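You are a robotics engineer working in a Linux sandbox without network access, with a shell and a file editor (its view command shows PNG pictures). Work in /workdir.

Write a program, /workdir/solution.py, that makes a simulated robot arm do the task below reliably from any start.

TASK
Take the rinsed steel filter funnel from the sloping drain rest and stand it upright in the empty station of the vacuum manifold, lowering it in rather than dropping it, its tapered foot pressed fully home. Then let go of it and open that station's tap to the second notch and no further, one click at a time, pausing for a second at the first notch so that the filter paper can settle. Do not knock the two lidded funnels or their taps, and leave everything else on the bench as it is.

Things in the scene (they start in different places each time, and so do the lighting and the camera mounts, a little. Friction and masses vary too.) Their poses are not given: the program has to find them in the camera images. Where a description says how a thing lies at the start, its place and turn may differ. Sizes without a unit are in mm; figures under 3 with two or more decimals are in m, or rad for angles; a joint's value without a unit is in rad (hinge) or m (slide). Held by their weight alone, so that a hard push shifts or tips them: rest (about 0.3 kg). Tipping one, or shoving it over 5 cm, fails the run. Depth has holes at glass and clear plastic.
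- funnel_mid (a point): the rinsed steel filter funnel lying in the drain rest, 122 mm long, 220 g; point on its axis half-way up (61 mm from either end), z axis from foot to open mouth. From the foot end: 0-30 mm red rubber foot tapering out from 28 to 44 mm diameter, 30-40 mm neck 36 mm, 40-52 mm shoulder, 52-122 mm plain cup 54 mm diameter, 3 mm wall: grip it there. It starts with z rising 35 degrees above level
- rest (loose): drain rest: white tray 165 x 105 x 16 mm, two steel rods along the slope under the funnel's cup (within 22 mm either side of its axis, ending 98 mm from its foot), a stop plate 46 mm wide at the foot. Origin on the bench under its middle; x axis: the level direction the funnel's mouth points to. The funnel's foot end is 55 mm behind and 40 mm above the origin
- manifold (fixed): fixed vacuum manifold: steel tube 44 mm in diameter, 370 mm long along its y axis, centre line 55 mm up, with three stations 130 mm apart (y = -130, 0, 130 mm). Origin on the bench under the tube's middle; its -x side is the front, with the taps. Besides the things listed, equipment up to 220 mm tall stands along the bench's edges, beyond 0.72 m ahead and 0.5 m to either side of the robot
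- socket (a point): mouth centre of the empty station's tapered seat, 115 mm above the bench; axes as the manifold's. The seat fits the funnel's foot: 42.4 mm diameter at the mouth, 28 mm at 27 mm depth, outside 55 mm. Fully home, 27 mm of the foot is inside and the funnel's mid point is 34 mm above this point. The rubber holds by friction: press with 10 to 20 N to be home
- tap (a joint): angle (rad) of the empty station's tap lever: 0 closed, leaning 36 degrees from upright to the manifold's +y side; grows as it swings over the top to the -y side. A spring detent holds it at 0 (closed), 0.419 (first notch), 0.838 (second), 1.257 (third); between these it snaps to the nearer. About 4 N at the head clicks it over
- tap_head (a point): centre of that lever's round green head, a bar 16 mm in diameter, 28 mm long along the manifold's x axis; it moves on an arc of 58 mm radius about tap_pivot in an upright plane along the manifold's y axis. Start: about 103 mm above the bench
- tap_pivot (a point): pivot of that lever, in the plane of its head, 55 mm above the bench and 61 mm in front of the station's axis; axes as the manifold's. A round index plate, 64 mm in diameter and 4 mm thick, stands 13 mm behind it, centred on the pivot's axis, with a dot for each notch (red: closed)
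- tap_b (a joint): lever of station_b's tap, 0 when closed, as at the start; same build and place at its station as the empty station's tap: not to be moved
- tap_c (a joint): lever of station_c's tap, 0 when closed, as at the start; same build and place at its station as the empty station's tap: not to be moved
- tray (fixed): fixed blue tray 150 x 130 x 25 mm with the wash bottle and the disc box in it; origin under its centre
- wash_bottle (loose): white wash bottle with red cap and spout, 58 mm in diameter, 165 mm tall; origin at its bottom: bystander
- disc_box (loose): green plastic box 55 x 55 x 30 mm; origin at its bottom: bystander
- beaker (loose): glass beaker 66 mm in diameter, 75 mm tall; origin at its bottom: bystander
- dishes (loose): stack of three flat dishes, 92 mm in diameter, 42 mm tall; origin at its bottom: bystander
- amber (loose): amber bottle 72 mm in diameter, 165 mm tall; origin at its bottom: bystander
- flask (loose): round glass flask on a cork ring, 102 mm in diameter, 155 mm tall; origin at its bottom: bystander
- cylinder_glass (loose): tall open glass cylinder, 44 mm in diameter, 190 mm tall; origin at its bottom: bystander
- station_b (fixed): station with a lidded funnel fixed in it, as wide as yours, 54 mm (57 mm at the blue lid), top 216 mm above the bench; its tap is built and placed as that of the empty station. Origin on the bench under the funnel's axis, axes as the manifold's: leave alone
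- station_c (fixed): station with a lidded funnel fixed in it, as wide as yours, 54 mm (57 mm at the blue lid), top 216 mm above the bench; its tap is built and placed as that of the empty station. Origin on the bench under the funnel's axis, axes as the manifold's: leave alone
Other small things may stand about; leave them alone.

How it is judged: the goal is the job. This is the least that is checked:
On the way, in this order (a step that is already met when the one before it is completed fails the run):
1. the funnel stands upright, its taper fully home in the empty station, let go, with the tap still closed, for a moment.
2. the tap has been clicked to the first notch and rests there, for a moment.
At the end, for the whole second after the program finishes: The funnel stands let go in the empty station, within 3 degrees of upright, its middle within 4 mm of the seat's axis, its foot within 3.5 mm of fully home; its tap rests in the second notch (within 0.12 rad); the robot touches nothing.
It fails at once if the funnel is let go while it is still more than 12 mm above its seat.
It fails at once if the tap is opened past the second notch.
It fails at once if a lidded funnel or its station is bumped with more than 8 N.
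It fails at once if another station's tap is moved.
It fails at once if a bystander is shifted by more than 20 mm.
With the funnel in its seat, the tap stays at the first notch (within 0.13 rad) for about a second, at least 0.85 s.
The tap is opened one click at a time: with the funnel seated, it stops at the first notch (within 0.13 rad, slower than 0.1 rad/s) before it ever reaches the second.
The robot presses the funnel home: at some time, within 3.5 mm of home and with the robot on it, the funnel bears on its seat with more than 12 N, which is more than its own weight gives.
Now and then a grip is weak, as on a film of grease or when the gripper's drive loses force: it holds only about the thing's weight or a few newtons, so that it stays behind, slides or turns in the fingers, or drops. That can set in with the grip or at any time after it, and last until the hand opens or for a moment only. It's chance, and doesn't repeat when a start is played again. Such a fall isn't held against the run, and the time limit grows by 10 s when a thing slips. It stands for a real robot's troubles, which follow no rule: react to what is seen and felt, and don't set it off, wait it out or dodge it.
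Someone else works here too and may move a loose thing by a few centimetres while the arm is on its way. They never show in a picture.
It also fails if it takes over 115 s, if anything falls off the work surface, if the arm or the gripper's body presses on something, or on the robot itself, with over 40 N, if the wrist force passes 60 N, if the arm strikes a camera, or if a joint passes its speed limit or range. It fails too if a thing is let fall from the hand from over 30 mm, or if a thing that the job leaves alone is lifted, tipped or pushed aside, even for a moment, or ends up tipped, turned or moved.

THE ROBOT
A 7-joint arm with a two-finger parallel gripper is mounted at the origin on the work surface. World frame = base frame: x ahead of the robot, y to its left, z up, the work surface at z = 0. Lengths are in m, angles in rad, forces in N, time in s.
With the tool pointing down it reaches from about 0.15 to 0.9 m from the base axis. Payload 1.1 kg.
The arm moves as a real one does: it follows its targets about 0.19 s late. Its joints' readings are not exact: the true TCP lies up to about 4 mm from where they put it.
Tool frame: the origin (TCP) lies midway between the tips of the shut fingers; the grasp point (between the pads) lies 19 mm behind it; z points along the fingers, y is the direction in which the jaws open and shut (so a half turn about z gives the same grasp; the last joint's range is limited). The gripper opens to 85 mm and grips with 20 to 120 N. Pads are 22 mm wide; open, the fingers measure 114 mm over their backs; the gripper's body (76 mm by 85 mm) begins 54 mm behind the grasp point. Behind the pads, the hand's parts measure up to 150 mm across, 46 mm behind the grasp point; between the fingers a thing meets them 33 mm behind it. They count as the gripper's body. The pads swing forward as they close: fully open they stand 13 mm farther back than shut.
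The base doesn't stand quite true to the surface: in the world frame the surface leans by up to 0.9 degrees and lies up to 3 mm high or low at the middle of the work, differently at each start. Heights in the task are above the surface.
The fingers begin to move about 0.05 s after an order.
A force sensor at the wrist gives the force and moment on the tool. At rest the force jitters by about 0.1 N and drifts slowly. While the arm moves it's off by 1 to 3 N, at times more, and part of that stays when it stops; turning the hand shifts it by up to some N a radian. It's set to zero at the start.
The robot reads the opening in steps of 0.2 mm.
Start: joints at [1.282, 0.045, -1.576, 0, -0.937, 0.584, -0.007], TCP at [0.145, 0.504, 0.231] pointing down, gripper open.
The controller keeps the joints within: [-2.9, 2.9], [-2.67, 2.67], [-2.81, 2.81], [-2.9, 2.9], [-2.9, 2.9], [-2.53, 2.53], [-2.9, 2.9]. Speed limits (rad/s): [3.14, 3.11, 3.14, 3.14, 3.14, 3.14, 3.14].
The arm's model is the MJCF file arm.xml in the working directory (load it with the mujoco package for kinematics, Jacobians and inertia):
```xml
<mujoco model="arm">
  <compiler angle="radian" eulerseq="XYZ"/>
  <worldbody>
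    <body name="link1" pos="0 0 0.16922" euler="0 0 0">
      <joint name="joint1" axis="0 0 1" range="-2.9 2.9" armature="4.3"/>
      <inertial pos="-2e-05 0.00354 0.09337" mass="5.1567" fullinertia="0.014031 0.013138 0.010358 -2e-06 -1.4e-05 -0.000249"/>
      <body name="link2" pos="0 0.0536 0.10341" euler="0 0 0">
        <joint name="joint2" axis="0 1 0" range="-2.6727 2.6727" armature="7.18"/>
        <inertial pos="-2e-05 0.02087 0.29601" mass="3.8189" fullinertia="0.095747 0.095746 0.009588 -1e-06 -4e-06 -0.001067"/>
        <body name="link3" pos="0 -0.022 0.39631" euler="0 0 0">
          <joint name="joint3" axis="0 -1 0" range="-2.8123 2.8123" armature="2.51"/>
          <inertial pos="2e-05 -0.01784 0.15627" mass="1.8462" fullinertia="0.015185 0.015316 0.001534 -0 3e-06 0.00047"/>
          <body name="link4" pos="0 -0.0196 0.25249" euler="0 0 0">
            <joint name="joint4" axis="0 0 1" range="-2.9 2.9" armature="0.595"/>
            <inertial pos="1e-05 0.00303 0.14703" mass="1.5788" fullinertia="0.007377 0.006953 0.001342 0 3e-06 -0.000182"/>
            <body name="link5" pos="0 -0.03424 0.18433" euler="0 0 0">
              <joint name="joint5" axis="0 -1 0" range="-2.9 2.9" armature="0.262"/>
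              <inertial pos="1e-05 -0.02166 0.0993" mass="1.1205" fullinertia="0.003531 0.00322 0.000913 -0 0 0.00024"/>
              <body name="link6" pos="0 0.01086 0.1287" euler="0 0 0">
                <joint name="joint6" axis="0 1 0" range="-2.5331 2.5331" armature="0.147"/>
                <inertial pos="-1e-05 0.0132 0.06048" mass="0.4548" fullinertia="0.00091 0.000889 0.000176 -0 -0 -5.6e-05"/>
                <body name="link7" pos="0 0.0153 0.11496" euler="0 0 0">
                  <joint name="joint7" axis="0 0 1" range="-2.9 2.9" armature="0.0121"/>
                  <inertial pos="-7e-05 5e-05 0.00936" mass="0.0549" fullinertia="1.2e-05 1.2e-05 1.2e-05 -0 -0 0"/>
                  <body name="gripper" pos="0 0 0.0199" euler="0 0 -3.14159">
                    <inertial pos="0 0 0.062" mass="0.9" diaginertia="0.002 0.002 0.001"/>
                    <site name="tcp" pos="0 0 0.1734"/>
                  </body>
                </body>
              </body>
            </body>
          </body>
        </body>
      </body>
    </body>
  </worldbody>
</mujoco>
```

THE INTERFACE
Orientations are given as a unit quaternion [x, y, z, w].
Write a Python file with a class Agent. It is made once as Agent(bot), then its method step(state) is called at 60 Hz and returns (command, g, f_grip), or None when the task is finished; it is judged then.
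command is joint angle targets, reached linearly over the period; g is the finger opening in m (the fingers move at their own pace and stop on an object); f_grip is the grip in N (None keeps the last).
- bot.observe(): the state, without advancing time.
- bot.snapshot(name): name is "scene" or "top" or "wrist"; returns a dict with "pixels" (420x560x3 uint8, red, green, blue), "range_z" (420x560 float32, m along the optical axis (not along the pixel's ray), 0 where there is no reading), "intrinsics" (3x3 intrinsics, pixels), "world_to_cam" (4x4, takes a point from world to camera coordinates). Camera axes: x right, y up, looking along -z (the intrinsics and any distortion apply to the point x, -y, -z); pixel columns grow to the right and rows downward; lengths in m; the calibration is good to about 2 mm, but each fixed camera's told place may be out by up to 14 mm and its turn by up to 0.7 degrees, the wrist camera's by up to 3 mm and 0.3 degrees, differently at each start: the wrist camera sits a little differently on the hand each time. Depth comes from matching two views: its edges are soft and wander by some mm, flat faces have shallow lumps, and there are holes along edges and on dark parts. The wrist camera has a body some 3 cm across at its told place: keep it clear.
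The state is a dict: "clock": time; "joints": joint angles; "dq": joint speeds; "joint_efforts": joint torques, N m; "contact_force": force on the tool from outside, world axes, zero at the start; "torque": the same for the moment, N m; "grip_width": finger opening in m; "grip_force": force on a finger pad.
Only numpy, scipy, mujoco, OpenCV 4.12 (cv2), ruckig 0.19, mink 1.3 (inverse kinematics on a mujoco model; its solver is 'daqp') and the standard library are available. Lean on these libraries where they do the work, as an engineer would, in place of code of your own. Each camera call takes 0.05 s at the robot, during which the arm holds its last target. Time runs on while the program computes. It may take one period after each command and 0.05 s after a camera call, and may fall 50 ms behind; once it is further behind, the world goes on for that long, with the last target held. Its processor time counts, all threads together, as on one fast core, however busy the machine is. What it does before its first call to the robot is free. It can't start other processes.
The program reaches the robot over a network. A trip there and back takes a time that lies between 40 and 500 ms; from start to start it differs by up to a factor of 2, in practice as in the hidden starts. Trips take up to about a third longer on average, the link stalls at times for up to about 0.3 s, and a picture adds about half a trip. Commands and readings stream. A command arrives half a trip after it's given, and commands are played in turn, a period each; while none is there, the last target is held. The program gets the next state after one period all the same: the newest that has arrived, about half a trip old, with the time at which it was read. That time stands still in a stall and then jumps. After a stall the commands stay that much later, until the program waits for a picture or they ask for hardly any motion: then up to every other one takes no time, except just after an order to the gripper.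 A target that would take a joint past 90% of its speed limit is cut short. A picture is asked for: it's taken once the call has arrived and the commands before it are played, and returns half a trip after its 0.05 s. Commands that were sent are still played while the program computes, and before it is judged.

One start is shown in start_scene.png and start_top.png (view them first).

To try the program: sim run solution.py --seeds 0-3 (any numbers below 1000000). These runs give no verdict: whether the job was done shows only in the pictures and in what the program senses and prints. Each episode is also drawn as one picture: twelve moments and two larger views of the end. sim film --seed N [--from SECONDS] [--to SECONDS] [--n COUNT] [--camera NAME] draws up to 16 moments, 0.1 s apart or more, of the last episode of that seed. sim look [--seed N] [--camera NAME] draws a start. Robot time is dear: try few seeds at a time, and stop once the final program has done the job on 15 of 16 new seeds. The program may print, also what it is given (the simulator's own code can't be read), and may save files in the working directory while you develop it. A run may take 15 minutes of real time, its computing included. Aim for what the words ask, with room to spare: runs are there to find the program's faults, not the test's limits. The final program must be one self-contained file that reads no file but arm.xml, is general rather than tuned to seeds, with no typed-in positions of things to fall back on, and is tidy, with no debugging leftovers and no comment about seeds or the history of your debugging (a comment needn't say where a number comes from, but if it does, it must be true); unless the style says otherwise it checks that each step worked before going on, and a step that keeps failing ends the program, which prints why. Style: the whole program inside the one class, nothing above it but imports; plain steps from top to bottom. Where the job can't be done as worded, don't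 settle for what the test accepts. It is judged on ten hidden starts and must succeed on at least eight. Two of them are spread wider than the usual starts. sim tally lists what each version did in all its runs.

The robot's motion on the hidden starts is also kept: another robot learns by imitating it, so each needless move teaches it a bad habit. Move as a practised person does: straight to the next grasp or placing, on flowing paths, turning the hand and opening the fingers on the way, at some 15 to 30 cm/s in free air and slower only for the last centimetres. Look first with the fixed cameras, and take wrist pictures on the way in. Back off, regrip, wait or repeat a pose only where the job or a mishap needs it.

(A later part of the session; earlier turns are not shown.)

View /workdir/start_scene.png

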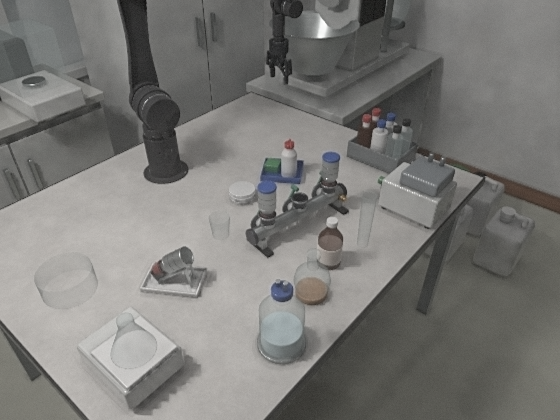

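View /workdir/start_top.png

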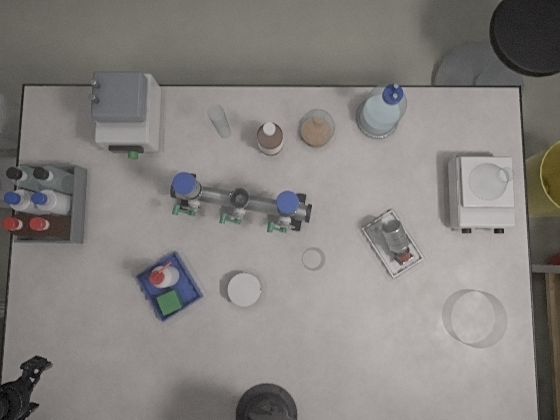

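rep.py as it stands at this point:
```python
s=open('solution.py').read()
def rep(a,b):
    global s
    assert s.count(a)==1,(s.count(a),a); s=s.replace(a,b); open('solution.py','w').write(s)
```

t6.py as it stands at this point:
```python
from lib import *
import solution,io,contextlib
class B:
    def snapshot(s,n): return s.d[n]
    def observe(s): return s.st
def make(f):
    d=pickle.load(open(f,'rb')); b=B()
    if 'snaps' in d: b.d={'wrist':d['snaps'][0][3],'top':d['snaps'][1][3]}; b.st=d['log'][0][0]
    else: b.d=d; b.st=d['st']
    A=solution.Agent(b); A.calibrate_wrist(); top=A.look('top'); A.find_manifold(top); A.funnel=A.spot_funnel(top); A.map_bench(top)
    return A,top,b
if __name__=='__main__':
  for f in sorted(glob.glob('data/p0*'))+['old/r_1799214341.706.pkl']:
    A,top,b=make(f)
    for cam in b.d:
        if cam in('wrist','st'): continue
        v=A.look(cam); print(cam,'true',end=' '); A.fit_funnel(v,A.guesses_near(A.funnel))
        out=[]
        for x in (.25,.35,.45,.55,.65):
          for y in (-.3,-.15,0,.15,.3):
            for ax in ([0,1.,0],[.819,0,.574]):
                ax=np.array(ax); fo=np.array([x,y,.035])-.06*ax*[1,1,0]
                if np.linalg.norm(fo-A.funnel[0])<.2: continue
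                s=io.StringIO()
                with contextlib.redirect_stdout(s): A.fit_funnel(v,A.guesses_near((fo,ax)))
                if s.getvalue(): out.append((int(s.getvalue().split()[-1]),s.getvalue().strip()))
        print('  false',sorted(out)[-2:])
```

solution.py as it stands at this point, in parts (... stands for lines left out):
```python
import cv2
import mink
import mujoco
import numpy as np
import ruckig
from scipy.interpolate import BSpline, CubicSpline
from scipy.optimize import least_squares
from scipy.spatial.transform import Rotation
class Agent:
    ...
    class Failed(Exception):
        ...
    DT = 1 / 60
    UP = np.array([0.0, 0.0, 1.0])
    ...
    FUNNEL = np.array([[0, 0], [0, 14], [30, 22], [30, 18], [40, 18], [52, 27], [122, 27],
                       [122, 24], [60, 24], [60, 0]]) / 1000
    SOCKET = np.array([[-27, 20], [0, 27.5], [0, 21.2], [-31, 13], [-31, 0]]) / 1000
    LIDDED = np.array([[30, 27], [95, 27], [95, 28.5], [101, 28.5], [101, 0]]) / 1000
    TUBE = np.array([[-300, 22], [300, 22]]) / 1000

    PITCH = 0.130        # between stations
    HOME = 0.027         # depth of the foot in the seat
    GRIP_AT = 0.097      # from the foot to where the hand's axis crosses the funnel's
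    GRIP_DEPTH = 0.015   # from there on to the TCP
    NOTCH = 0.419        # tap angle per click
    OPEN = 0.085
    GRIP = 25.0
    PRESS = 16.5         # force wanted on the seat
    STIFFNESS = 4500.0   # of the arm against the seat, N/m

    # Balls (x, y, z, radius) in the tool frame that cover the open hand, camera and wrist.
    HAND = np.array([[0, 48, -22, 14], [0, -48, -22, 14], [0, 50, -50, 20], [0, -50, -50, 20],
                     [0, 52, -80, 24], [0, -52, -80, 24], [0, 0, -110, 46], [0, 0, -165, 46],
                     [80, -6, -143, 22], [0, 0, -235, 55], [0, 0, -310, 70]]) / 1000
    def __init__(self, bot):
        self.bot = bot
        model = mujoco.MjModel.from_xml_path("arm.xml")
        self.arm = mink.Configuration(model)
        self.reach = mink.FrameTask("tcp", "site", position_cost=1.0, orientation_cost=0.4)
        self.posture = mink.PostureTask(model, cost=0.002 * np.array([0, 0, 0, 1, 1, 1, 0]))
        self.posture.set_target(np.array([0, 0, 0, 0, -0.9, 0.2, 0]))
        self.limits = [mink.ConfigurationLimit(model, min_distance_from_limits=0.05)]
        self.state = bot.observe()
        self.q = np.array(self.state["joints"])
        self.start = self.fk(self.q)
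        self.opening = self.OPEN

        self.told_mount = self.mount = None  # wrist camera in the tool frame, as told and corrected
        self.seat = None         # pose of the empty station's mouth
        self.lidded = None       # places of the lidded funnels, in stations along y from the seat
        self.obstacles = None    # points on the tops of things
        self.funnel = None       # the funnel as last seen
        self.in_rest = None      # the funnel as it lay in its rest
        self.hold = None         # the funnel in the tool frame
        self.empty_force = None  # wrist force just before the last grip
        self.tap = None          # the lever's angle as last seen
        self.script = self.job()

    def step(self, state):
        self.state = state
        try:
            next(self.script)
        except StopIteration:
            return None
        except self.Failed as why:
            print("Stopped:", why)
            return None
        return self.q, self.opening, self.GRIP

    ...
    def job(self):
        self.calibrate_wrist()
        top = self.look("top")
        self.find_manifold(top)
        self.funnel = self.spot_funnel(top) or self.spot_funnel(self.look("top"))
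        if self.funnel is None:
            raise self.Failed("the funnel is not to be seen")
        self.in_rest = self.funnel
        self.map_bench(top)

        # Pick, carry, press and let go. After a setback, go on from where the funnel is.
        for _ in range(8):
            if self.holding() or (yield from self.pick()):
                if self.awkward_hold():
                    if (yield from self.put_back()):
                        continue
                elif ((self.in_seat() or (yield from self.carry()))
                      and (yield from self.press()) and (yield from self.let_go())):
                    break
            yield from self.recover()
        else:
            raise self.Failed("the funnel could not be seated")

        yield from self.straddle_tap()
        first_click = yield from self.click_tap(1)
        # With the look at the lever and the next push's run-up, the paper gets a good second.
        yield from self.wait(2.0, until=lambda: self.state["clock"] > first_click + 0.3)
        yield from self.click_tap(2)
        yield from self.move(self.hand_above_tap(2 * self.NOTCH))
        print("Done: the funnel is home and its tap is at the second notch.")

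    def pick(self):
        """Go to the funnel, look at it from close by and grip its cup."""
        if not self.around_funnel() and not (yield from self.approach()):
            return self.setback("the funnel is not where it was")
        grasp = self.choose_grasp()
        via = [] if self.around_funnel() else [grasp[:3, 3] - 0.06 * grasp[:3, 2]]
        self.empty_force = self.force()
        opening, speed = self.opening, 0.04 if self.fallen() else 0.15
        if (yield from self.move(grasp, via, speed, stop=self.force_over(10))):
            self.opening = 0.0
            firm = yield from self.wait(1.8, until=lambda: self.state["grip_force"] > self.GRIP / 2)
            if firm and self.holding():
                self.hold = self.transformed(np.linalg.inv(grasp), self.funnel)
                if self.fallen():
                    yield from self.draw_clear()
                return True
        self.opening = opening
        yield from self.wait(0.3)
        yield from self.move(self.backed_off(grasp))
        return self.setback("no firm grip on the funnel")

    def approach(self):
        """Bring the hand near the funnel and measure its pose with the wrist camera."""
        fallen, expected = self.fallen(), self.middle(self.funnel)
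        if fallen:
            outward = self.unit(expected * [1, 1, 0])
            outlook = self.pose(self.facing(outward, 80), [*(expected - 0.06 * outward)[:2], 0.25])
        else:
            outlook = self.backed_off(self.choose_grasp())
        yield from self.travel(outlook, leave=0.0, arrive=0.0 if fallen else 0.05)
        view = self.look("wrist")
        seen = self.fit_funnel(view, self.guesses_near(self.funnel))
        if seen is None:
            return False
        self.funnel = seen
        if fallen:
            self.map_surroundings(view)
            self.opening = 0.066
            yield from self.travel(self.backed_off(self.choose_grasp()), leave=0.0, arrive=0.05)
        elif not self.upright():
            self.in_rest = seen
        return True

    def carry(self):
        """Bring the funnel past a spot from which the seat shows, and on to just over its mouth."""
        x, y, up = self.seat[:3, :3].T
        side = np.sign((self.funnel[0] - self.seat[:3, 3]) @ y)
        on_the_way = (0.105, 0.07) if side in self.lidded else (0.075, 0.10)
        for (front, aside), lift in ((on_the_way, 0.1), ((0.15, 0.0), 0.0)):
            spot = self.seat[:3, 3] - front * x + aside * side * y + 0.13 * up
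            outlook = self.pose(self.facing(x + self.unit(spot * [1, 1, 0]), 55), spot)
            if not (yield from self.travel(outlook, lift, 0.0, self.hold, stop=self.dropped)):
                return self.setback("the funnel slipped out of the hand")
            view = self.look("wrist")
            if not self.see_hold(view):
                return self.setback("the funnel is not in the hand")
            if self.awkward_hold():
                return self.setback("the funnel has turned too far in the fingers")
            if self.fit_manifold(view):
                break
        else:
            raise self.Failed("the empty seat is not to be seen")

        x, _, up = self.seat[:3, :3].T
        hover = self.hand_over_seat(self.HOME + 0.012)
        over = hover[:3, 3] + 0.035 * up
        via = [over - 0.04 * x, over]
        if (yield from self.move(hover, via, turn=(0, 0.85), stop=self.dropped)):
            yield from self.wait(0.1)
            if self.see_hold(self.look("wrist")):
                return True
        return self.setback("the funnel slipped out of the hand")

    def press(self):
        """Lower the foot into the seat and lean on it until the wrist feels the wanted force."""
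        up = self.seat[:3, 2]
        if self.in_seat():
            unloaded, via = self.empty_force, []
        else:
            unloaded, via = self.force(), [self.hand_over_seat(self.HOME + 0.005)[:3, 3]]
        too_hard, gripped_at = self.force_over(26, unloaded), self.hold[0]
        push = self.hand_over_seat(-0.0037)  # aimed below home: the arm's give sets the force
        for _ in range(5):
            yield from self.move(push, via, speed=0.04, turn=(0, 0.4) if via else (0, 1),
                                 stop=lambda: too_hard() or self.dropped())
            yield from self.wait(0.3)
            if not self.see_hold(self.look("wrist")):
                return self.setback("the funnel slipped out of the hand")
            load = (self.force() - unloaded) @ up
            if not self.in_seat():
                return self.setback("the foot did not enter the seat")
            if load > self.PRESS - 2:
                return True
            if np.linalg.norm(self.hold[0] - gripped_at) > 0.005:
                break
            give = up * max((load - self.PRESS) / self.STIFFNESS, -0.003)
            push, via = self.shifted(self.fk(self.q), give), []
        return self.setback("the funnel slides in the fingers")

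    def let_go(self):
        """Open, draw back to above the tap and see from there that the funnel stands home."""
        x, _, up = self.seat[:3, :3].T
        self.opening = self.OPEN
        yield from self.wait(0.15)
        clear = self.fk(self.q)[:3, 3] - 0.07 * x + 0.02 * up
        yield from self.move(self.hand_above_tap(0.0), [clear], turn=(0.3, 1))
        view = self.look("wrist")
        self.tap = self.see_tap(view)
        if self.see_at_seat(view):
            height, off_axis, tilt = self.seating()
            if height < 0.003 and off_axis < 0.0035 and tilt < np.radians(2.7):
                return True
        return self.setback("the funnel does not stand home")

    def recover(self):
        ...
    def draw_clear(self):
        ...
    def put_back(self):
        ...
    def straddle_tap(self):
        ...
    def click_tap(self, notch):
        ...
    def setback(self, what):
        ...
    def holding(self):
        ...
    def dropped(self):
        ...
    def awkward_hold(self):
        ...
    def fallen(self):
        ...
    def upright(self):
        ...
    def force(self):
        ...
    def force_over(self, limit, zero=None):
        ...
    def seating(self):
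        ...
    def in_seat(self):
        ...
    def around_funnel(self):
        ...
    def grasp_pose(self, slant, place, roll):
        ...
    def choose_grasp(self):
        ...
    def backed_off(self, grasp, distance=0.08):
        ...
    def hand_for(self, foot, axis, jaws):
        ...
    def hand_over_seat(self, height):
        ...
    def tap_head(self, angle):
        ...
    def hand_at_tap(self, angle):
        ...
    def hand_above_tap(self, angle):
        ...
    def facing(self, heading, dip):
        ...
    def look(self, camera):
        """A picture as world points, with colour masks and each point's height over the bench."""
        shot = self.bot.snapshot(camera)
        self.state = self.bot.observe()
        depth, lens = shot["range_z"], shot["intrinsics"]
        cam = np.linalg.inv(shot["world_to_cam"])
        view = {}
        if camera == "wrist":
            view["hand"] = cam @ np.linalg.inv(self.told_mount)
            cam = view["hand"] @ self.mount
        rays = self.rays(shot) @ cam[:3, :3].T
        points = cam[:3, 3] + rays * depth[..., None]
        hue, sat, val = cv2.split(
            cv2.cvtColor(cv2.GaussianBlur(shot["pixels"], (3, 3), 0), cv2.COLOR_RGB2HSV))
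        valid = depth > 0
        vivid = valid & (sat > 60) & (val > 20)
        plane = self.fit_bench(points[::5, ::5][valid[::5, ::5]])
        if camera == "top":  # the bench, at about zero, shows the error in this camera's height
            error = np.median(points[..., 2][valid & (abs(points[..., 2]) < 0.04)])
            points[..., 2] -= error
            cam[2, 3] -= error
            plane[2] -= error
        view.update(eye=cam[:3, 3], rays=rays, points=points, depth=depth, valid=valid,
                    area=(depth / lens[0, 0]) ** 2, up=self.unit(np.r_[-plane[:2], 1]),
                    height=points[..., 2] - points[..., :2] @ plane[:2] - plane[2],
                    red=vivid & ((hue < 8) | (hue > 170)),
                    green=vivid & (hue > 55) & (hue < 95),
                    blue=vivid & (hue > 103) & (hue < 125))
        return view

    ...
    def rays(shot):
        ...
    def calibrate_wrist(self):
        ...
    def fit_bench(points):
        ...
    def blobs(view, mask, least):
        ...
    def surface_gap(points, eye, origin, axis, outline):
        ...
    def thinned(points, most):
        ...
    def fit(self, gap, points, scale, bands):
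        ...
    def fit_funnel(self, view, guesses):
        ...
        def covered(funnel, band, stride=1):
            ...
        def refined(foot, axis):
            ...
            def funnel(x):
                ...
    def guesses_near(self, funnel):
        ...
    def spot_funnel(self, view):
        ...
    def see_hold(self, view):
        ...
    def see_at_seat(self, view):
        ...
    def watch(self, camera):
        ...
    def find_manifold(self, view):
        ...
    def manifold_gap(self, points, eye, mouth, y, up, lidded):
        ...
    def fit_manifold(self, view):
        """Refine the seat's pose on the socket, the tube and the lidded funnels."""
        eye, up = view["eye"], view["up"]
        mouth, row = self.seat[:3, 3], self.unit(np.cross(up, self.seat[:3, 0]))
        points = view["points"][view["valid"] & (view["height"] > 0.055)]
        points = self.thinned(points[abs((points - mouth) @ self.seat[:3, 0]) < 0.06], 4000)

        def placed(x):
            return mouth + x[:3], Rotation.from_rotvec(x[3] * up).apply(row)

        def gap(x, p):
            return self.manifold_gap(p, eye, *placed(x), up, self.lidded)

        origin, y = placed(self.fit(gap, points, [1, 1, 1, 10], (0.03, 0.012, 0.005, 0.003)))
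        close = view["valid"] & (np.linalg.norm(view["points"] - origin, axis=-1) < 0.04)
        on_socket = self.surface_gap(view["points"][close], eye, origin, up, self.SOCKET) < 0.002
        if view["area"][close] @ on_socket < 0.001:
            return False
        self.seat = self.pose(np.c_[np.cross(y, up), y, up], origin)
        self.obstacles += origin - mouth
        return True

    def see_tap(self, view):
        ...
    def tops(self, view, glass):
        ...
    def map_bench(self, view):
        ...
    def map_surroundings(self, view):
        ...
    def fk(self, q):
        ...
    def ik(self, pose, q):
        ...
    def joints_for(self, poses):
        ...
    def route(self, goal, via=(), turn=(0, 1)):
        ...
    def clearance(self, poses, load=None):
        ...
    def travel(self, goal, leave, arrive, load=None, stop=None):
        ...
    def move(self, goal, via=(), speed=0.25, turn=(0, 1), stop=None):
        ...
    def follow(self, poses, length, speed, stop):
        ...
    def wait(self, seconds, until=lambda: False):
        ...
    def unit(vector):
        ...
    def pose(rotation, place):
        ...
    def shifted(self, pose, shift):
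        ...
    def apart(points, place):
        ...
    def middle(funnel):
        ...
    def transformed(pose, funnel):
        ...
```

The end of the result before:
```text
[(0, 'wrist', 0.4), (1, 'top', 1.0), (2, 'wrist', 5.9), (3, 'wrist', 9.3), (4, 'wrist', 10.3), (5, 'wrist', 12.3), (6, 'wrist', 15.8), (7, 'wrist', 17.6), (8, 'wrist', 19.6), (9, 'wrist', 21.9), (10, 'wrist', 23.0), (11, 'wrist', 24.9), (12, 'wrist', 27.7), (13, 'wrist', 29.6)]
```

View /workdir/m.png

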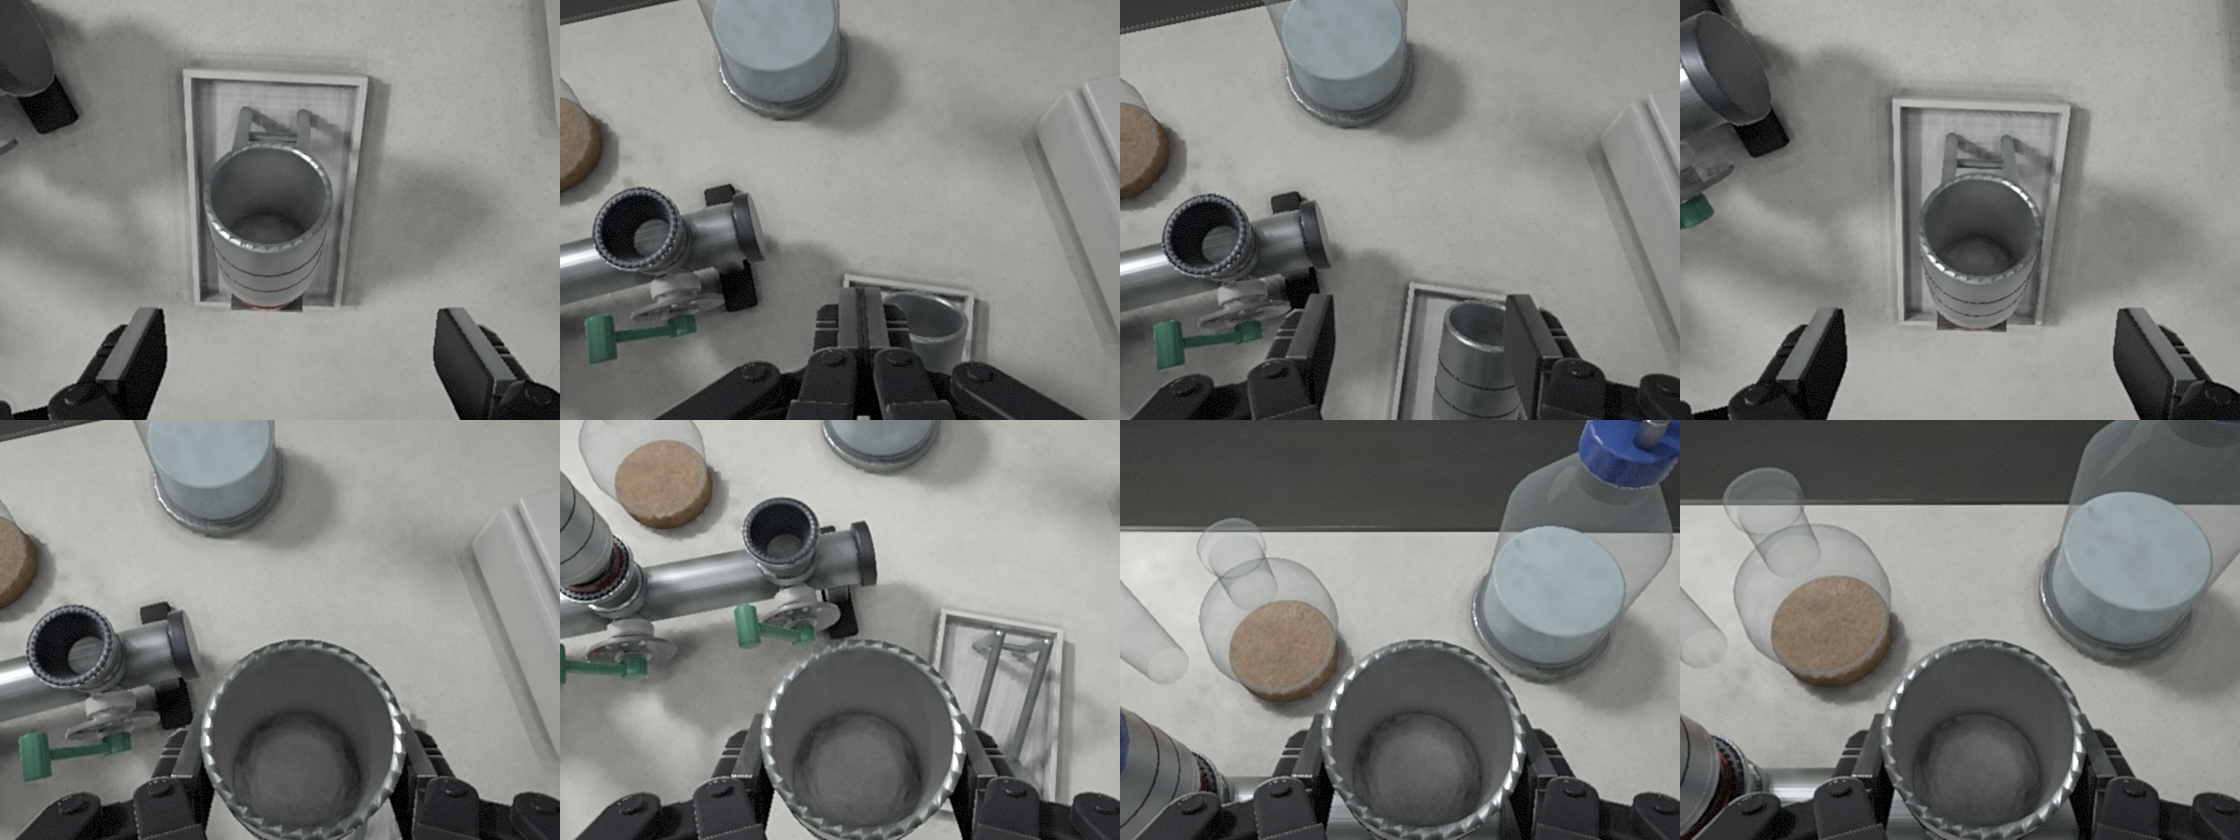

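```bash
cd /workdir; python - <<'E'
import rep as R,re
from rep import rep
def cut(a,b): return R.s[R.s.index(a):R.s.index(b)]
rep(cut("        def placed(x):","        close = view"),'''        few = self.thinned(points[self.apart(points, mouth) < 0.07], 300)
        steps = np.linspace(-0.03, 0.03, 7)
        level = mouth + (0.115 - np.median(view["height"][view["valid"]] - 0) * 0) * 0
        rough = min((mouth + [dx, dy, 0] for dx in steps for dy in steps), key=lambda m: np.minimum(
            self.manifold_gap(few, eye, m, row, up, ()), 0.012).sum())

        def placed(x):
            return rough + x[:3], Rotation.from_rotvec(x[3] * up).apply(row)

        def gap(x, p):
            return self.manifold_gap(p, eye, *placed(x), up, self.lidded)

        origin, y = placed(self.fit(gap, points, [1, 1, 1, 10], (0.015, 0.008, 0.004, 0.003)))
''')
rep('''        level = mouth + (0.115 - np.median(view["height"][view["valid"]] - 0) * 0) * 0
        rough = min((mouth + [dx, dy, 0] for dx in steps for dy in steps), key=lambda m: np.minimum(
            self.manifold_gap(few, eye, m, row, up, ()), 0.012).sum())
''','''        rise = 0.115 - (mouth[2] - view["bench"] @ [*mouth[:2], 1])
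        rough = min((mouth + [dx, dy, rise] for dx in steps for dy in steps),
                    key=lambda m: self.manifold_gap(few, eye, m, row, up, ()).clip(0, 0.012).sum())
''')
rep("up=self.unit(np.r_[-plane[:2], 1]),","bench=plane,")
rep('''eye, up = view["eye"], view["up"]''','''eye, up = view["eye"], self.unit(np.r_[-view["bench"][:2], 1])''')
rep("else (0.075, 0.10)","else (0.08, 0.09)")
rep("    GRIP = 25.0\n","    GRIP = 25.0          # for carrying\n    LIGHT_GRIP = 20.0    # for lowering: a jammed funnel slides before the wrist is overloaded\n    FIRM_GRIP = 35.0     # for leaning harder on the seated funnel\n")
rep("return self.q, self.opening, self.GRIP","return self.q, self.opening, self.grip")
rep("        self.opening = self.OPEN\n\n        self.told","        self.opening, self.grip = self.OPEN, self.GRIP\n\n        self.told")
rep("            self.opening = 0.0\n","            self.opening, self.grip = 0.0, self.GRIP\n")
rep("            unloaded, via = self.empty_force, []\n","            self.grip, unloaded, via = self.FIRM_GRIP, self.empty_force, []\n")
rep("            unloaded, via = self.force(), [self","            self.grip, unloaded = self.LIGHT_GRIP, self.force()\n            via = [self")
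rep("            push, via = self.shifted(self.fk(self.q), give), []","            self.grip, push, via = self.FIRM_GRIP, self.shifted(self.fk(self.q), give), []")
rep('''        x, y, up = self.seat[:3, :3].T
        side =''','''        self.grip = self.GRIP
        x, y, up = self.seat[:3, :3].T
        side =''')
E
cat > t11.py <<'E'
from t6 import *
import time
rng=np.random.default_rng(0)
fs=[f for f in sorted(glob.glob('old/r_*')+glob.glob('data/r_*')) if f.split('_')[1]>'1799214300']
for f in fs:
    A,top,b=make(f); d=pickle.load(open(f,'rb')); k=6 if '725.973' in f else 3
    if d['snaps'][k][0]!='wrist' or not .05<d['snaps'][k][2]['grip_width']<.057: continue
    b.d['wrist']=d['snaps'][k][3]; v=A.look('wrist'); S0=A.seat.copy(); t=time.time(); ok=A.fit_manifold(v); t=time.time()-t; S=A.seat.copy(); e=[]
    for i in range(8):
        A.seat=A.pose(S0[:3,:3],S[:3,3]+np.r_[rng.uniform(-.028,.028,2),rng.uniform(-.01,.01)]); r=A.fit_manifold(v); e.append(round(float(np.linalg.norm(A.seat[:3,3]-S[:3,3])*1e3),1) if r else None)
    print(ok,A.lidded,(S-S0)[:3,3].round(3),'dyaw %.1f'%np.degrees(S[1,0]-S0[1,0]),'%.2fs'%t,e)
E
python t11.py
```

```text
True (1, 2) [0.014 0.012 0.007] dyaw 0.1 0.09s [0.2, 0.1, 0.1, 0.3, 0.2, 0.1, 0.2, 0.2]
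True (-1, 1) [-0.012 -0.01   0.001] dyaw 0.0 0.08s [0.2, 0.2, 0.1, 0.0, 0.2, 0.3, 0.2, 0.1]
True (1, 2) [-0.    -0.     0.005] dyaw -0.5 0.08s [0.1, 0.2, 0.3, 0.2, 0.1, 0.3, 0.0, 0.1]
True (-1, 1) [ 0.008 -0.005  0.003] dyaw 0.3 0.08s [0.0, 0.1, 0.1, 0.1, 0.2, 0.2, 0.1, 0.1]
True (1, 2) [-0.002  0.008 -0.006] dyaw 0.3 0.08s [0.3, 0.2, 0.2, 0.2, 0.2, 0.1, 0.3, 0.2]
True (1, 2) [-0.001 -0.004 -0.002] dyaw -0.6 0.10s [0.0, 0.1, 0.1, 0.2, 0.2, 0.3, 0.1, 0.1]
True (-2, -1) [-0.001  0.003  0.002] dyaw 0.1 0.12s [0.1, 0.1, 0.2, 0.2, 0.1, 0.1, 0.3, 0.1]
True (-1, 1) [-0.    -0.001 -0.   ] dyaw -0.9 0.10s [0.1, 0.3, 0.1, 0.1, 0.2, 0.1, 0.1, 0.1]
True (1, 2) [-0.013 -0.009  0.002] dyaw 0.5 0.08s [0.1, 0.1, 0.2, 0.2, 0.2, 0.1, 0.2, 0.2]
True (-1, 1) [-0.004  0.006  0.   ] dyaw -0.8 0.09s [0.2, 0.1, 0.1, 0.1, 0.1, 0.1, 0.1, 0.1]
True (-1, 1) [-0.001 -0.012  0.   ] dyaw 0.2 0.09s [0.1, 0.1, 0.2, 0.2, 0.1, 0.3, 0.2, 0.1]
True (-2, -1) [ 0.009 -0.002 -0.003] dyaw 0.1 0.08s [0.4, 0.1, 0.3, 0.5, 0.3, 0.1, 0.3, 0.5]
True (-1, 1) [-0.014 -0.011  0.001] dyaw -0.8 0.09s [0.1, 0.1, 0.1, 0.1, 0.1, 0.1, 0.0, 0.2]
True (-1, 1) [-0.001 -0.016 -0.001] dyaw -0.6 0.09s [0.1, 0.0, 0.1, 0.2, 0.1, 0.0, 0.1, 0.1]
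True (-1, 1) [-0.009 -0.01   0.001] dyaw -0.7 0.10s [0.2, 0.2, 0.2, 0.1, 0.1, 0.3, 0.2, 0.0]
True (-2, -1) [0.009 0.011 0.   ] dyaw -0.4 0.10s [0.1, 0.1, 0.0, 0.1, 0.1, 0.0, 0.1, 0.2]
True (-2, -1) [-0.008 -0.01  -0.002] dyaw -0.7 0.09s [0.2, 0.2, 0.1, 0.3, 0.2, 0.2, 0.2, 0.1]
True (-1, 1) [-0.002  0.003 -0.   ] dyaw -0.5 0.08s [0.2, 0.1, 0.2, 0.3, 0.3, 0.3, 0.2, 0.2]
True (-2, -1) [ 0.007 -0.009  0.001] dyaw 0.3 0.08s [0.1, 0.1, 0.2, 0.4, 0.1, 0.3, 0.1, 0.1]
True (-1, 1) [-0.012  0.003 -0.001] dyaw -0.4 0.09s [0.1, 0.0, 0.1, 0.1, 0.1, 0.1, 0.1, 0.1]
True (-2, -1) [0.013 0.006 0.002] dyaw -0.5 0.09s [0.1, 0.2, 0.1, 0.2, 0.1, 0.3, 0.1, 0.1]
True (-2, -1) [-0.002  0.002 -0.005] dyaw -0.8 0.10s [0.1, 0.1, 0.1, 0.2, 0.2, 0.1, 0.1, 0.1]
```

```bash
cd /workdir; python - <<'E'
from rep import rep
rep('''        print("Done: the funnel is home and its tap is at the second notch.")
''','''        height, off_axis, tilt = self.seating()
        print(f"Done: pressed with {self.load:.0f} N; the funnel stands {1000 * height:.1f} mm "
              f"above home, {1000 * off_axis:.1f} mm off the axis and {np.degrees(tilt):.1f} "
              f"degrees off upright; the tap is at {self.tap:.2f} rad.")
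''')
rep("            load = (self.force() - unloaded) @ up\n","            self.load = (self.force() - unloaded) @ up\n")
rep("if load > self.PRESS - 2","if self.load > self.PRESS - 2")
rep("max((load - self.PRESS)","max((self.load - self.PRESS)")
rep("        self.tap = None  ","        self.load = None         # force with which the funnel was pressed home\n        self.tap = None  ")
E
mkf(){ (cat solution.py devtail.py diag.py; echo "WHERE,TICK,LAST,WIDTH=$2"; cat fault.py) > $1; }
mv data/r_* old; mkf ff.py "'press',8,8,0.057"; sim run ff.py --seeds 64 | grep -v drawn; awk 'length>100{print FNR": "length}' solution.py; sed -n 1,260p solution.py
```

```bash
cd /workdir; sed -n 340,575p solution.py
```

```text
seed 64: stopped at 11.13 s: the force at the wrist passed 60 N (11.13 s, 0.65 s of it while the program computed)
  peaks (forces smoothed over 0.04 s; joint_speed as a share of its limit): {'wrist_N': 60.01, 'joint_speed': 0.28}
  printed:
     grasp slant 45 roll 0 room 79 mid [0.516 0.331 0.069]
     grasp slant 45 roll 0 room 83 mid [0.508 0.322 0.072]
     hold True 45.4 [  0.8  -0.  -14.2] F [-0.7 -0.1 -3.5]
     seat True [ 0.674 -0.116  0.108] shift [-0.012 -0.01   0.   ] yaw -4
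     hold True 45.4 [  0.8  -0.1 -14.2] F [-0.9  0.8 -3.3]
    FAULT 9.8
    saved data/r_1799215885.187.pkl
1 run
import cv2
import mink
import mujoco
import numpy as np
import ruckig
from scipy.interpolate import BSpline, CubicSpline
from scipy.optimize import least_squares
from scipy.spatial.transform import Rotation


class Agent:
    """Seats the filter funnel in the manifold's empty station and opens its tap by two clicks.

    The job is the generator `job`; each `yield` in it or below it is one control period.
    A funnel's pose is the pair (foot, axis); other poses are 4x4 matrices.
    """

    class Failed(Exception):
        """A step kept failing."""

    DT = 1 / 60
    UP = np.array([0.0, 0.0, 1.0])

    # Outlines of round things as (place along the axis, radius), with the solid on the right.
    FUNNEL = np.array([[0, 0], [0, 14], [30, 22], [30, 18], [40, 18], [52, 27], [122, 27],
                       [122, 24], [60, 24], [60, 0]]) / 1000
    SOCKET = np.array([[-27, 20], [0, 27.5], [0, 21.2], [-31, 13], [-31, 0]]) / 1000
    LIDDED = np.array([[30, 27], [95, 27], [95, 28.5], [101, 28.5], [101, 0]]) / 1000
    TUBE = np.array([[-300, 22], [300, 22]]) / 1000

    PITCH = 0.130        # between stations
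    HOME = 0.027         # depth of the foot in the seat
    GRIP_AT = 0.097      # from the foot to where the hand's axis crosses the funnel's
    GRIP_DEPTH = 0.015   # from there on to the TCP
    NOTCH = 0.419        # tap angle per click
    OPEN = 0.085
    GRIP = 25.0          # for carrying
    LIGHT_GRIP = 20.0    # for lowering: a jammed funnel slides before the wrist is overloaded
    FIRM_GRIP = 35.0     # for leaning harder on the seated funnel
    PRESS = 16.5         # force wanted on the seat
    STIFFNESS = 4500.0   # of the arm against the seat, N/m

    # Balls (x, y, z, radius) in the tool frame that cover the open hand, camera and wrist.
    HAND = np.array([[0, 48, -22, 14], [0, -48, -22, 14], [0, 50, -50, 20], [0, -50, -50, 20],
                     [0, 52, -80, 24], [0, -52, -80, 24], [0, 0, -110, 46], [0, 0, -165, 46],
                     [80, -6, -143, 22], [0, 0, -235, 55], [0, 0, -310, 70]]) / 1000

    def __init__(self, bot):
        self.bot = bot
        model = mujoco.MjModel.from_xml_path("arm.xml")
        self.arm = mink.Configuration(model)
        self.reach = mink.FrameTask("tcp", "site", position_cost=1.0, orientation_cost=0.4)
        self.posture = mink.PostureTask(model, cost=0.002 * np.array([0, 0, 0, 1, 1, 1, 0]))
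        self.posture.set_target(np.array([0, 0, 0, 0, -0.9, 0.2, 0]))
        self.limits = [mink.ConfigurationLimit(model, min_distance_from_limits=0.05)]
        self.state = bot.observe()
        self.q = np.array(self.state["joints"])
        self.start = self.fk(self.q)
        self.opening, self.grip = self.OPEN, self.GRIP

        self.told_mount = self.mount = None  # wrist camera in the tool frame, as told and corrected
        self.seat = None         # pose of the empty station's mouth
        self.lidded = None       # places of the lidded funnels, in stations along y from the seat
        self.obstacles = None    # points on the tops of things
        self.funnel = None       # the funnel as last seen
        self.in_rest = None      # the funnel as it lay in its rest
        self.hold = None         # the funnel in the tool frame
        self.empty_force = None  # wrist force just before the last grip
        self.load = None         # force with which the funnel was pressed home
        self.tap = None          # the lever's angle as last seen
        self.script = self.job()

    def step(self, state):
        self.state = state
        try:
            next(self.script)
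        except StopIteration:
            return None
        except self.Failed as why:
            print("Stopped:", why)
            return None
        return self.q, self.opening, self.grip

    # ---------------------------------------------------------------- the job

    def job(self):
        self.calibrate_wrist()
        top = self.look("top")
        self.find_manifold(top)
        self.funnel = self.spot_funnel(top) or self.spot_funnel(self.look("top"))
        if self.funnel is None:
            raise self.Failed("the funnel is not to be seen")
        self.in_rest = self.funnel
        self.map_bench(top)

        # Pick, carry, press and let go. After a setback, go on from where the funnel is.
        for _ in range(8):
            if self.holding() or (yield from self.pick()):
                if self.awkward_hold():
                    if (yield from self.put_back()):
                        continue
                elif ((self.in_seat() or (yield from self.carry()))
                      and (yield from self.press()) and (yield from self.let_go())):
                    break
            yield from self.recover()
        else:
            raise self.Failed("the funnel could not be seated")

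        yield from self.straddle_tap()
        first_click = yield from self.click_tap(1)
        # With the look at the lever and the next push's run-up, the paper gets a good second.
        yield from self.wait(2.0, until=lambda: self.state["clock"] > first_click + 0.3)
        yield from self.click_tap(2)
        yield from self.move(self.hand_above_tap(2 * self.NOTCH))
        height, off_axis, tilt = self.seating()
        print(f"Done: pressed with {self.load:.0f} N; the funnel stands {1000 * height:.1f} mm "
              f"above home, {1000 * off_axis:.1f} mm off the axis and {np.degrees(tilt):.1f} "
              f"degrees off upright; the tap is at {self.tap:.2f} rad.")

    def pick(self):
        """Go to the funnel, look at it from close by and grip its cup."""
        if not self.around_funnel() and not (yield from self.approach()):
            return self.setback("the funnel is not where it was")
        grasp = self.choose_grasp()
        via = [] if self.around_funnel() else [grasp[:3, 3] - 0.06 * grasp[:3, 2]]
        self.empty_force = self.force()
        opening, speed = self.opening, 0.04 if self.fallen() else 0.15
        if (yield from self.move(grasp, via, speed, stop=self.force_over(10))):
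            self.opening, self.grip = 0.0, self.GRIP
            firm = yield from self.wait(1.8, until=lambda: self.state["grip_force"] > self.GRIP / 2)
            if firm and self.holding():
                self.hold = self.transformed(np.linalg.inv(grasp), self.funnel)
                if self.fallen():
                    yield from self.draw_clear()
                return True
        self.opening = opening
        yield from self.wait(0.3)
        yield from self.move(self.backed_off(grasp))
        return self.setback("no firm grip on the funnel")

    def approach(self):
        """Bring the hand near the funnel and measure its pose with the wrist camera."""
        fallen, expected = self.fallen(), self.middle(self.funnel)
        if fallen:
            outward = self.unit(expected * [1, 1, 0])
            outlook = self.pose(self.facing(outward, 80), [*(expected - 0.06 * outward)[:2], 0.25])
        else:
            outlook = self.backed_off(self.choose_grasp())
        yield from self.travel(outlook, leave=0.0, arrive=0.0 if fallen else 0.05)
        view = self.look("wrist")
        seen = self.fit_funnel(view, self.guesses_near(self.funnel))
        if seen is None:
            return False
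        self.funnel = seen
        if fallen:
            self.map_surroundings(view)
            self.opening = 0.066
            yield from self.travel(self.backed_off(self.choose_grasp()), leave=0.0, arrive=0.05)
        elif not self.upright():
            self.in_rest = seen
        return True

    def carry(self):
        """Bring the funnel past a spot from which the seat shows, and on to just over its mouth."""
        self.grip = self.GRIP
        x, y, up = self.seat[:3, :3].T
        side = np.sign((self.funnel[0] - self.seat[:3, 3]) @ y)
        on_the_way = (0.105, 0.07) if side in self.lidded else (0.08, 0.09)
        for (front, aside), lift in ((on_the_way, 0.1), ((0.15, 0.0), 0.0)):
            spot = self.seat[:3, 3] - front * x + aside * side * y + 0.13 * up
            outlook = self.pose(self.facing(x + self.unit(spot * [1, 1, 0]), 55), spot)
            if not (yield from self.travel(outlook, lift, 0.0, self.hold, stop=self.dropped)):
                return self.setback("the funnel slipped out of the hand")
            view = self.look("wrist")
            if not self.see_hold(view):
                return self.setback("the funnel is not in the hand")
            if self.awkward_hold():
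                return self.setback("the funnel has turned too far in the fingers")
            if self.fit_manifold(view):
                break
        else:
            raise self.Failed("the empty seat is not to be seen")

        x, _, up = self.seat[:3, :3].T
        hover = self.hand_over_seat(self.HOME + 0.012)
        over = hover[:3, 3] + 0.035 * up
        via = [over - 0.04 * x, over]
        if (yield from self.move(hover, via, turn=(0, 0.85), stop=self.dropped)):
            yield from self.wait(0.1)
            if self.see_hold(self.look("wrist")):
                return True
        return self.setback("the funnel slipped out of the hand")

    def press(self):
        """Lower the foot into the seat and lean on it until the wrist feels the wanted force."""
        up = self.seat[:3, 2]
        if self.in_seat():
            self.grip, unloaded, via = self.FIRM_GRIP, self.empty_force, []
        else:
            self.grip, unloaded = self.LIGHT_GRIP, self.force()
            via = [self.hand_over_seat(self.HOME + 0.005)[:3, 3]]
        too_hard, gripped_at = self.force_over(26, unloaded), self.hold[0]
        push = self.hand_over_seat(-0.0037)  # aimed below home: the arm's give sets the force
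        for _ in range(5):
            yield from self.move(push, via, speed=0.04, turn=(0, 0.4) if via else (0, 1),
                                 stop=lambda: too_hard() or self.dropped())
            yield from self.wait(0.3)
            if not self.see_hold(self.look("wrist")):
                return self.setback("the funnel slipped out of the hand")
            self.load = (self.force() - unloaded) @ up
            if not self.in_seat():
                return self.setback("the foot did not enter the seat")
            if self.load > self.PRESS - 2:
                return True
            if np.linalg.norm(self.hold[0] - gripped_at) > 0.005:
                break
            give = up * max((self.load - self.PRESS) / self.STIFFNESS, -0.003)
            self.grip, push, via = self.FIRM_GRIP, self.shifted(self.fk(self.q), give), []
        return self.setback("the funnel slides in the fingers")

    def let_go(self):
        """Open, draw back to above the tap and see from there that the funnel stands home."""
        x, _, up = self.seat[:3, :3].T
        self.opening = self.OPEN
        yield from self.wait(0.15)
        clear = self.fk(self.q)[:3, 3] - 0.07 * x + 0.02 * up
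        yield from self.move(self.hand_above_tap(0.0), [clear], turn=(0.3, 1))
        view = self.look("wrist")
        self.tap = self.see_tap(view)
        if self.see_at_seat(view):
            height, off_axis, tilt = self.seating()
            if height < 0.003 and off_axis < 0.0035 and tilt < np.radians(2.7):
                return True
        return self.setback("the funnel does not stand home")

    def recover(self):
        """After a setback, open the hand unless that would drop the funnel, and find it again."""
        if self.holding() and not self.in_seat():
            return
        self.opening = self.OPEN
        yield from self.wait(0.4)
        view = self.look("wrist")
        if self.see_at_seat(view):
            return
        seen = self.fit_funnel(view, self.guesses_near(self.in_rest))
        if seen is not None:
            self.funnel = seen
            if not self.fallen():
                return
        if not (self.watch("wrist") or self.watch("top")):
            yield from self.travel(self.start, leave=0.05, arrive=0.0)  # out of the camera's way
            if not (self.watch("top") or self.watch("top")):
                raise self.Failed("the funnel is lost from sight")

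    def draw_clear(self):
        """Lift a fallen funnel a little, foot first if its mouth lies under something."""
        back = -0.04 * self.unit(self.funnel[1] * [1, 1, 0])
        steps = [0 * back, *Rotation.from_euler("z", [[0], [35], [-35]], degrees=True).apply(back)]
        poses = [self.shifted(self.fk(self.q), step + 0.03 * self.UP) for step in steps]
        best = poses[np.minimum(self.clearance(poses, self.hold), 0.01).argmax()]
```

```text
    def in_seat(self):
        height, off_axis, _ = self.seating()
        return abs(height) < 0.009 and off_axis < 0.012

    def around_funnel(self):
        """Whether the open fingers already stand on both sides of the funnel in the seat."""
        hand = self.fk(self.q)
        offset = hand[:3, 3] - self.seat[:3, 3]
        return self.in_seat() and np.hypot(*offset[:2]) < 0.03

    # ---------------------------------------------------------------- hand poses

    def grasp_pose(self, slant, place, roll):
        """Hand across the cup, `slant` from the funnel's axis, with the camera over the mouth."""
        foot, axis = self.funnel
        y = np.cross(axis, -self.seat[:3, 0] if self.upright() else self.UP)
        y = Rotation.from_rotvec(roll * axis).apply(self.unit(y))
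        z = -np.cos(slant) * axis - np.sin(slant) * np.cross(y, axis)
        return self.pose(np.c_[np.cross(y, z), y, z], foot + place * axis + self.GRIP_DEPTH * z)

    def choose_grasp(self):
        """The plainest grasp that the arm reaches with room to spare, or else the roomiest."""
        styles = [(45, self.GRIP_AT), (54, self.GRIP_AT), (62, self.GRIP_AT)]
        ample, least = 0.02, -np.inf
        if self.fallen():
            styles += [(90, 0.105), (90, 0.085), (90, 0.062), (104, 0.085), (115, 0.062)]
            ample, least = 0.01, -0.005
        grasps = [self.grasp_pose(np.radians(slant), place, np.radians(roll))
                  for slant, place in styles for roll in (0, 10, -10, 18, -18)]
        rooms = [self.clearance([g, self.backed_off(g, 0.04), self.backed_off(g)]).min()
                 for g in grasps]
        for n in np.argsort(-np.minimum(rooms, ample), kind="stable"):
            way_in = [*self.route(self.backed_off(grasps[n]))[0], grasps[n]]
            if rooms[n] > least and self.joints_for(way_in[:-1]) and self.joints_for(way_in):
                return grasps[n]
        raise self.Failed("the hand cannot get at the funnel where it lies")

    def backed_off(self, grasp, distance=0.08):
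        return self.shifted(grasp, -distance * grasp[:3, 2])

    def hand_for(self, foot, axis, jaws):
        """Hand pose that gives the held funnel this pose, with the jaws' line along `jaws`."""
        in_hand = [self.hold[1], [0, 1, 0]]
        turn, _ = Rotation.align_vectors([axis, jaws], in_hand, weights=[np.inf, 1])
        return self.pose(turn.as_matrix(), foot - turn.apply(self.hold[0]))

    def hand_over_seat(self, height):
        """Hand pose that has the held funnel upright on the seat's axis, `height` above home."""
        _, y, up = self.seat[:3, :3].T
        return self.hand_for(self.seat[:3, 3] + (height - self.HOME) * up, up, -y)

    def tap_head(self, angle):
        """Where the middle of the lever's head is at this tap angle."""
        lean = np.radians(36) - angle
        local = [-0.061, 0.058 * np.sin(lean), 0.058 * np.cos(lean) - 0.060]
        return self.seat[:3, 3] + self.seat[:3, :3] @ local

    def hand_at_tap(self, angle):
        """Fingertips beside the head, the pushing pad the nearer one.

        The hand rises a little faster than the head, so that the pad's friction helps it over.
        """
        offset = [0, -0.0025, -0.007 + 0.0035 * angle / self.NOTCH]
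        return self.pose(self.facing(self.seat[:3, 0], 55),
                         self.tap_head(angle) + self.seat[:3, :3] @ offset)

    def hand_above_tap(self, angle):
        return self.shifted(self.hand_at_tap(angle), self.seat[:3, :3] @ [-0.03, 0, 0.07])

    def facing(self, heading, dip):
        """Hand pointing along `heading`, `dip` degrees below level, with the camera on top."""
        y = self.unit(np.cross(heading, self.UP))
        z = Rotation.from_rotvec(-dip * y, degrees=True).apply(np.cross(self.UP, y))
        return np.c_[np.cross(y, z), y, z]

    # ---------------------------------------------------------------- seeing

    def look(self, camera):
        """A picture as world points, with colour masks and each point's height over the bench."""
        shot = self.bot.snapshot(camera)
        self.state = self.bot.observe()
        depth, lens = shot["range_z"], shot["intrinsics"]
        cam = np.linalg.inv(shot["world_to_cam"])
        view = {}
        if camera == "wrist":
            view["hand"] = cam @ np.linalg.inv(self.told_mount)
            cam = view["hand"] @ self.mount
        rays = self.rays(shot) @ cam[:3, :3].T
        points = cam[:3, 3] + rays * depth[..., None]
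        hue, sat, val = cv2.split(
            cv2.cvtColor(cv2.GaussianBlur(shot["pixels"], (3, 3), 0), cv2.COLOR_RGB2HSV))
        valid = depth > 0
        vivid = valid & (sat > 60) & (val > 20)
        plane = self.fit_bench(points[::5, ::5][valid[::5, ::5]])
        if camera == "top":  # the bench, at about zero, shows the error in this camera's height
            error = np.median(points[..., 2][valid & (abs(points[..., 2]) < 0.04)])
            points[..., 2] -= error
            cam[2, 3] -= error
            plane[2] -= error
        view.update(eye=cam[:3, 3], rays=rays, points=points, depth=depth, valid=valid,
                    area=(depth / lens[0, 0]) ** 2, bench=plane,
                    height=points[..., 2] - points[..., :2] @ plane[:2] - plane[2],
                    red=vivid & ((hue < 8) | (hue > 170)),
                    green=vivid & (hue > 55) & (hue < 95),
                    blue=vivid & (hue > 103) & (hue < 125))
        return view

    @staticmethod
    def rays(shot):
        (fx, _, cx), (_, fy, cy), _ = shot["intrinsics"]
        row, col = np.indices(shot["range_z"].shape)
        return np.stack([(col - cx) / fx, (cy - row) / fy, -np.ones(row.shape)], -1)

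    def calibrate_wrist(self):
        """Find the camera's place on the hand; the open pads show its sideways error."""
        shot = self.bot.snapshot("wrist")
        hand = self.fk(self.bot.observe()["joints"])
        self.told_mount = np.linalg.inv(shot["world_to_cam"] @ hand)
        points = (self.rays(shot) * shot["range_z"][..., None]).reshape(-1, 3)
        x, y, z = (points @ self.told_mount[:3, :3].T + self.told_mount[:3, 3]).T
        pads = (abs(x) < 0.008) & (abs(abs(y) - self.OPEN / 2) < 0.008) & (abs(z + 0.032) < 0.013)
        error = (np.median(y[pads & (y > 0)]) + np.median(y[pads & (y < 0)])) / 2
        self.mount = self.shifted(self.told_mount, [0, -error, 0])

    @staticmethod
    def fit_bench(points):
        """(a, b, c) of the bench's plane z = a x + b y + c."""
        points = points[abs(points[:, 2]) < 0.04]
        terms = np.c_[points[:, :2], np.ones(len(points))]
        plane = np.array([0, 0, np.median(points[:, 2])])
        for band in (0.015, 0.008, 0.004, 0.003):
            near = abs(terms @ plane - points[:, 2]) < band
            plane = np.linalg.lstsq(terms[near], points[near, 2], rcond=None)[0]
        return plane

    @staticmethod
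    def blobs(view, mask, least):
        """The middles of a mask's patches of at least `least` pixels."""
        count, label, stats, _ = cv2.connectedComponentsWithStats(mask.astype(np.uint8))
        return [np.median(view["points"][label == i], axis=0)
                for i in range(1, count) if stats[i, cv2.CC_STAT_AREA] >= least]

    @staticmethod
    def surface_gap(points, eye, origin, axis, outline):
        """Distance of each point from those faces of a round thing that are turned to the eye."""
        along = (points - origin) @ axis
        outward = points - origin - np.outer(along, axis)
        radius = np.linalg.norm(outward, axis=1) + 1e-9
        run, rise = np.diff(outline, axis=0).T
        ds, dr = along[:, None] - outline[:-1, 0], radius[:, None] - outline[:-1, 1]
        t = np.clip((ds * run + dr * rise) / (run ** 2 + rise ** 2), 0, 1)
        sight = eye - points
        hidden = np.outer((sight * outward).sum(1) / radius, run) < np.outer(sight @ axis, rise)
        return np.sqrt(((ds - t * run) ** 2 + (dr - t * rise) ** 2 + hidden).min(1))

    @staticmethod
    def thinned(points, most):
        return points[::len(points) // most + 1]

    def fit(self, gap, points, scale, bands):
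        """Parameters that lay a model on the points, heeding an ever narrower band around it."""
        x = np.zeros(len(scale))
        for band in bands:
            near = self.thinned(points[gap(x, points) < band], 500)
            if len(near) < 20:
                break
            x = least_squares(gap, x, args=(near,), loss="soft_l1", f_scale=band / 4,
                              x_scale=scale, max_nfev=8).x
        return x

    def fit_funnel(self, view, guesses):
        """The funnel's pose, refined from the best of the guesses, or None if it is not there."""
        eye = view["eye"]
        middles = np.array([foot + 0.07 * axis for foot, axis in guesses])
        inside = ((view["points"] > middles.min(0) - 0.08)
                  & (view["points"] < middles.max(0) + 0.08)).all(-1)
        inside &= view["valid"] & (view["height"] > 0.018)
        pick = self.thinned(np.flatnonzero(inside), 2500)
        if len(pick) < 50:
            return None
        points = view["points"].reshape(-1, 3)[pick]
        area = view["area"].ravel()[pick] * inside.sum() / len(pick)

        def covered(funnel, band, stride=1):
            """The area of the picture, in square metres, that this pose accounts for."""
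            gap = self.surface_gap(points[::stride], eye, *funnel, self.FUNNEL)
            return stride * area[::stride] @ np.maximum(1 - (gap / band) ** 2, 0)

        def refined(foot, axis):
            across = np.linalg.svd(axis[None])[2][1:]

            def funnel(x):
                turned = self.unit(axis + x[3:] @ across)
                return foot + x[:3] + 0.08 * (axis - turned), turned
            return funnel(self.fit(lambda x, p: self.surface_gap(p, eye, *funnel(x), self.FUNNEL),
                                   points, [1, 1, 1, 20, 20], (0.025, 0.01, 0.004, 0.003)))

        ranked = sorted(guesses, key=lambda g: -covered(g, 0.015, len(pick) // 300 + 1))
        fits = []
        for guess in ranked[:8]:
            funnel = refined(*guess)
            fits.append((covered(funnel, 0.004), funnel))
            most, best = max(fits, key=lambda fit: fit[0])
            if len(fits) > 1 and most > 0.0031:
                break
        return best if most > 0.0024 else None

    def guesses_near(self, funnel):
        """The funnel's pose, shifted and turned as it may be after a camera error or a nudge."""
        steps = np.linspace(-0.06, 0.06, 7)
        axes = Rotation.from_euler("z", [[0], [18], [-18]], degrees=True).apply(funnel[1])
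        return [(self.middle(funnel) - 0.061 * axis + [dx, dy, 0], axis)
                for axis in axes for dx in steps for dy in steps]

    def spot_funnel(self, view):
        """Search a picture for the funnel, sloping or lying, starting from its red foot."""
        low = (view["height"] > 0.005) & (view["height"] < 0.11)
        for red in self.blobs(view, view["red"] & low, 10):
            middle = red + 0.016 * self.unit(red - view["eye"])
            axes = [np.array([np.cos(yaw) * np.cos(rise), np.sin(yaw) * np.cos(rise), np.sin(rise)])
                    for yaw in np.radians(np.arange(0, 360, 12)) for rise in np.radians([0, 35])]
            funnel = self.fit_funnel(view, [(middle - 0.015 * axis, axis) for axis in axes])
            if funnel is not None:
                return funnel
        return None

    def see_hold(self, view):
        """Measure how the funnel sits between the pads, however it may have slid or turned."""
        guesses = []
        for slant in np.radians(np.arange(-15, 106, 15)):
            axis = np.array([np.sin(slant), 0, -np.cos(slant)])
            for slide in (-0.012, 0.0, 0.012, 0.024):
                foot = -self.GRIP_DEPTH * self.UP - (self.GRIP_AT + slide) * axis
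                guesses.append(self.transformed(view["hand"], (foot, axis)))
        seen = self.fit_funnel(view, guesses) if self.holding() else None
        if seen is not None:
```

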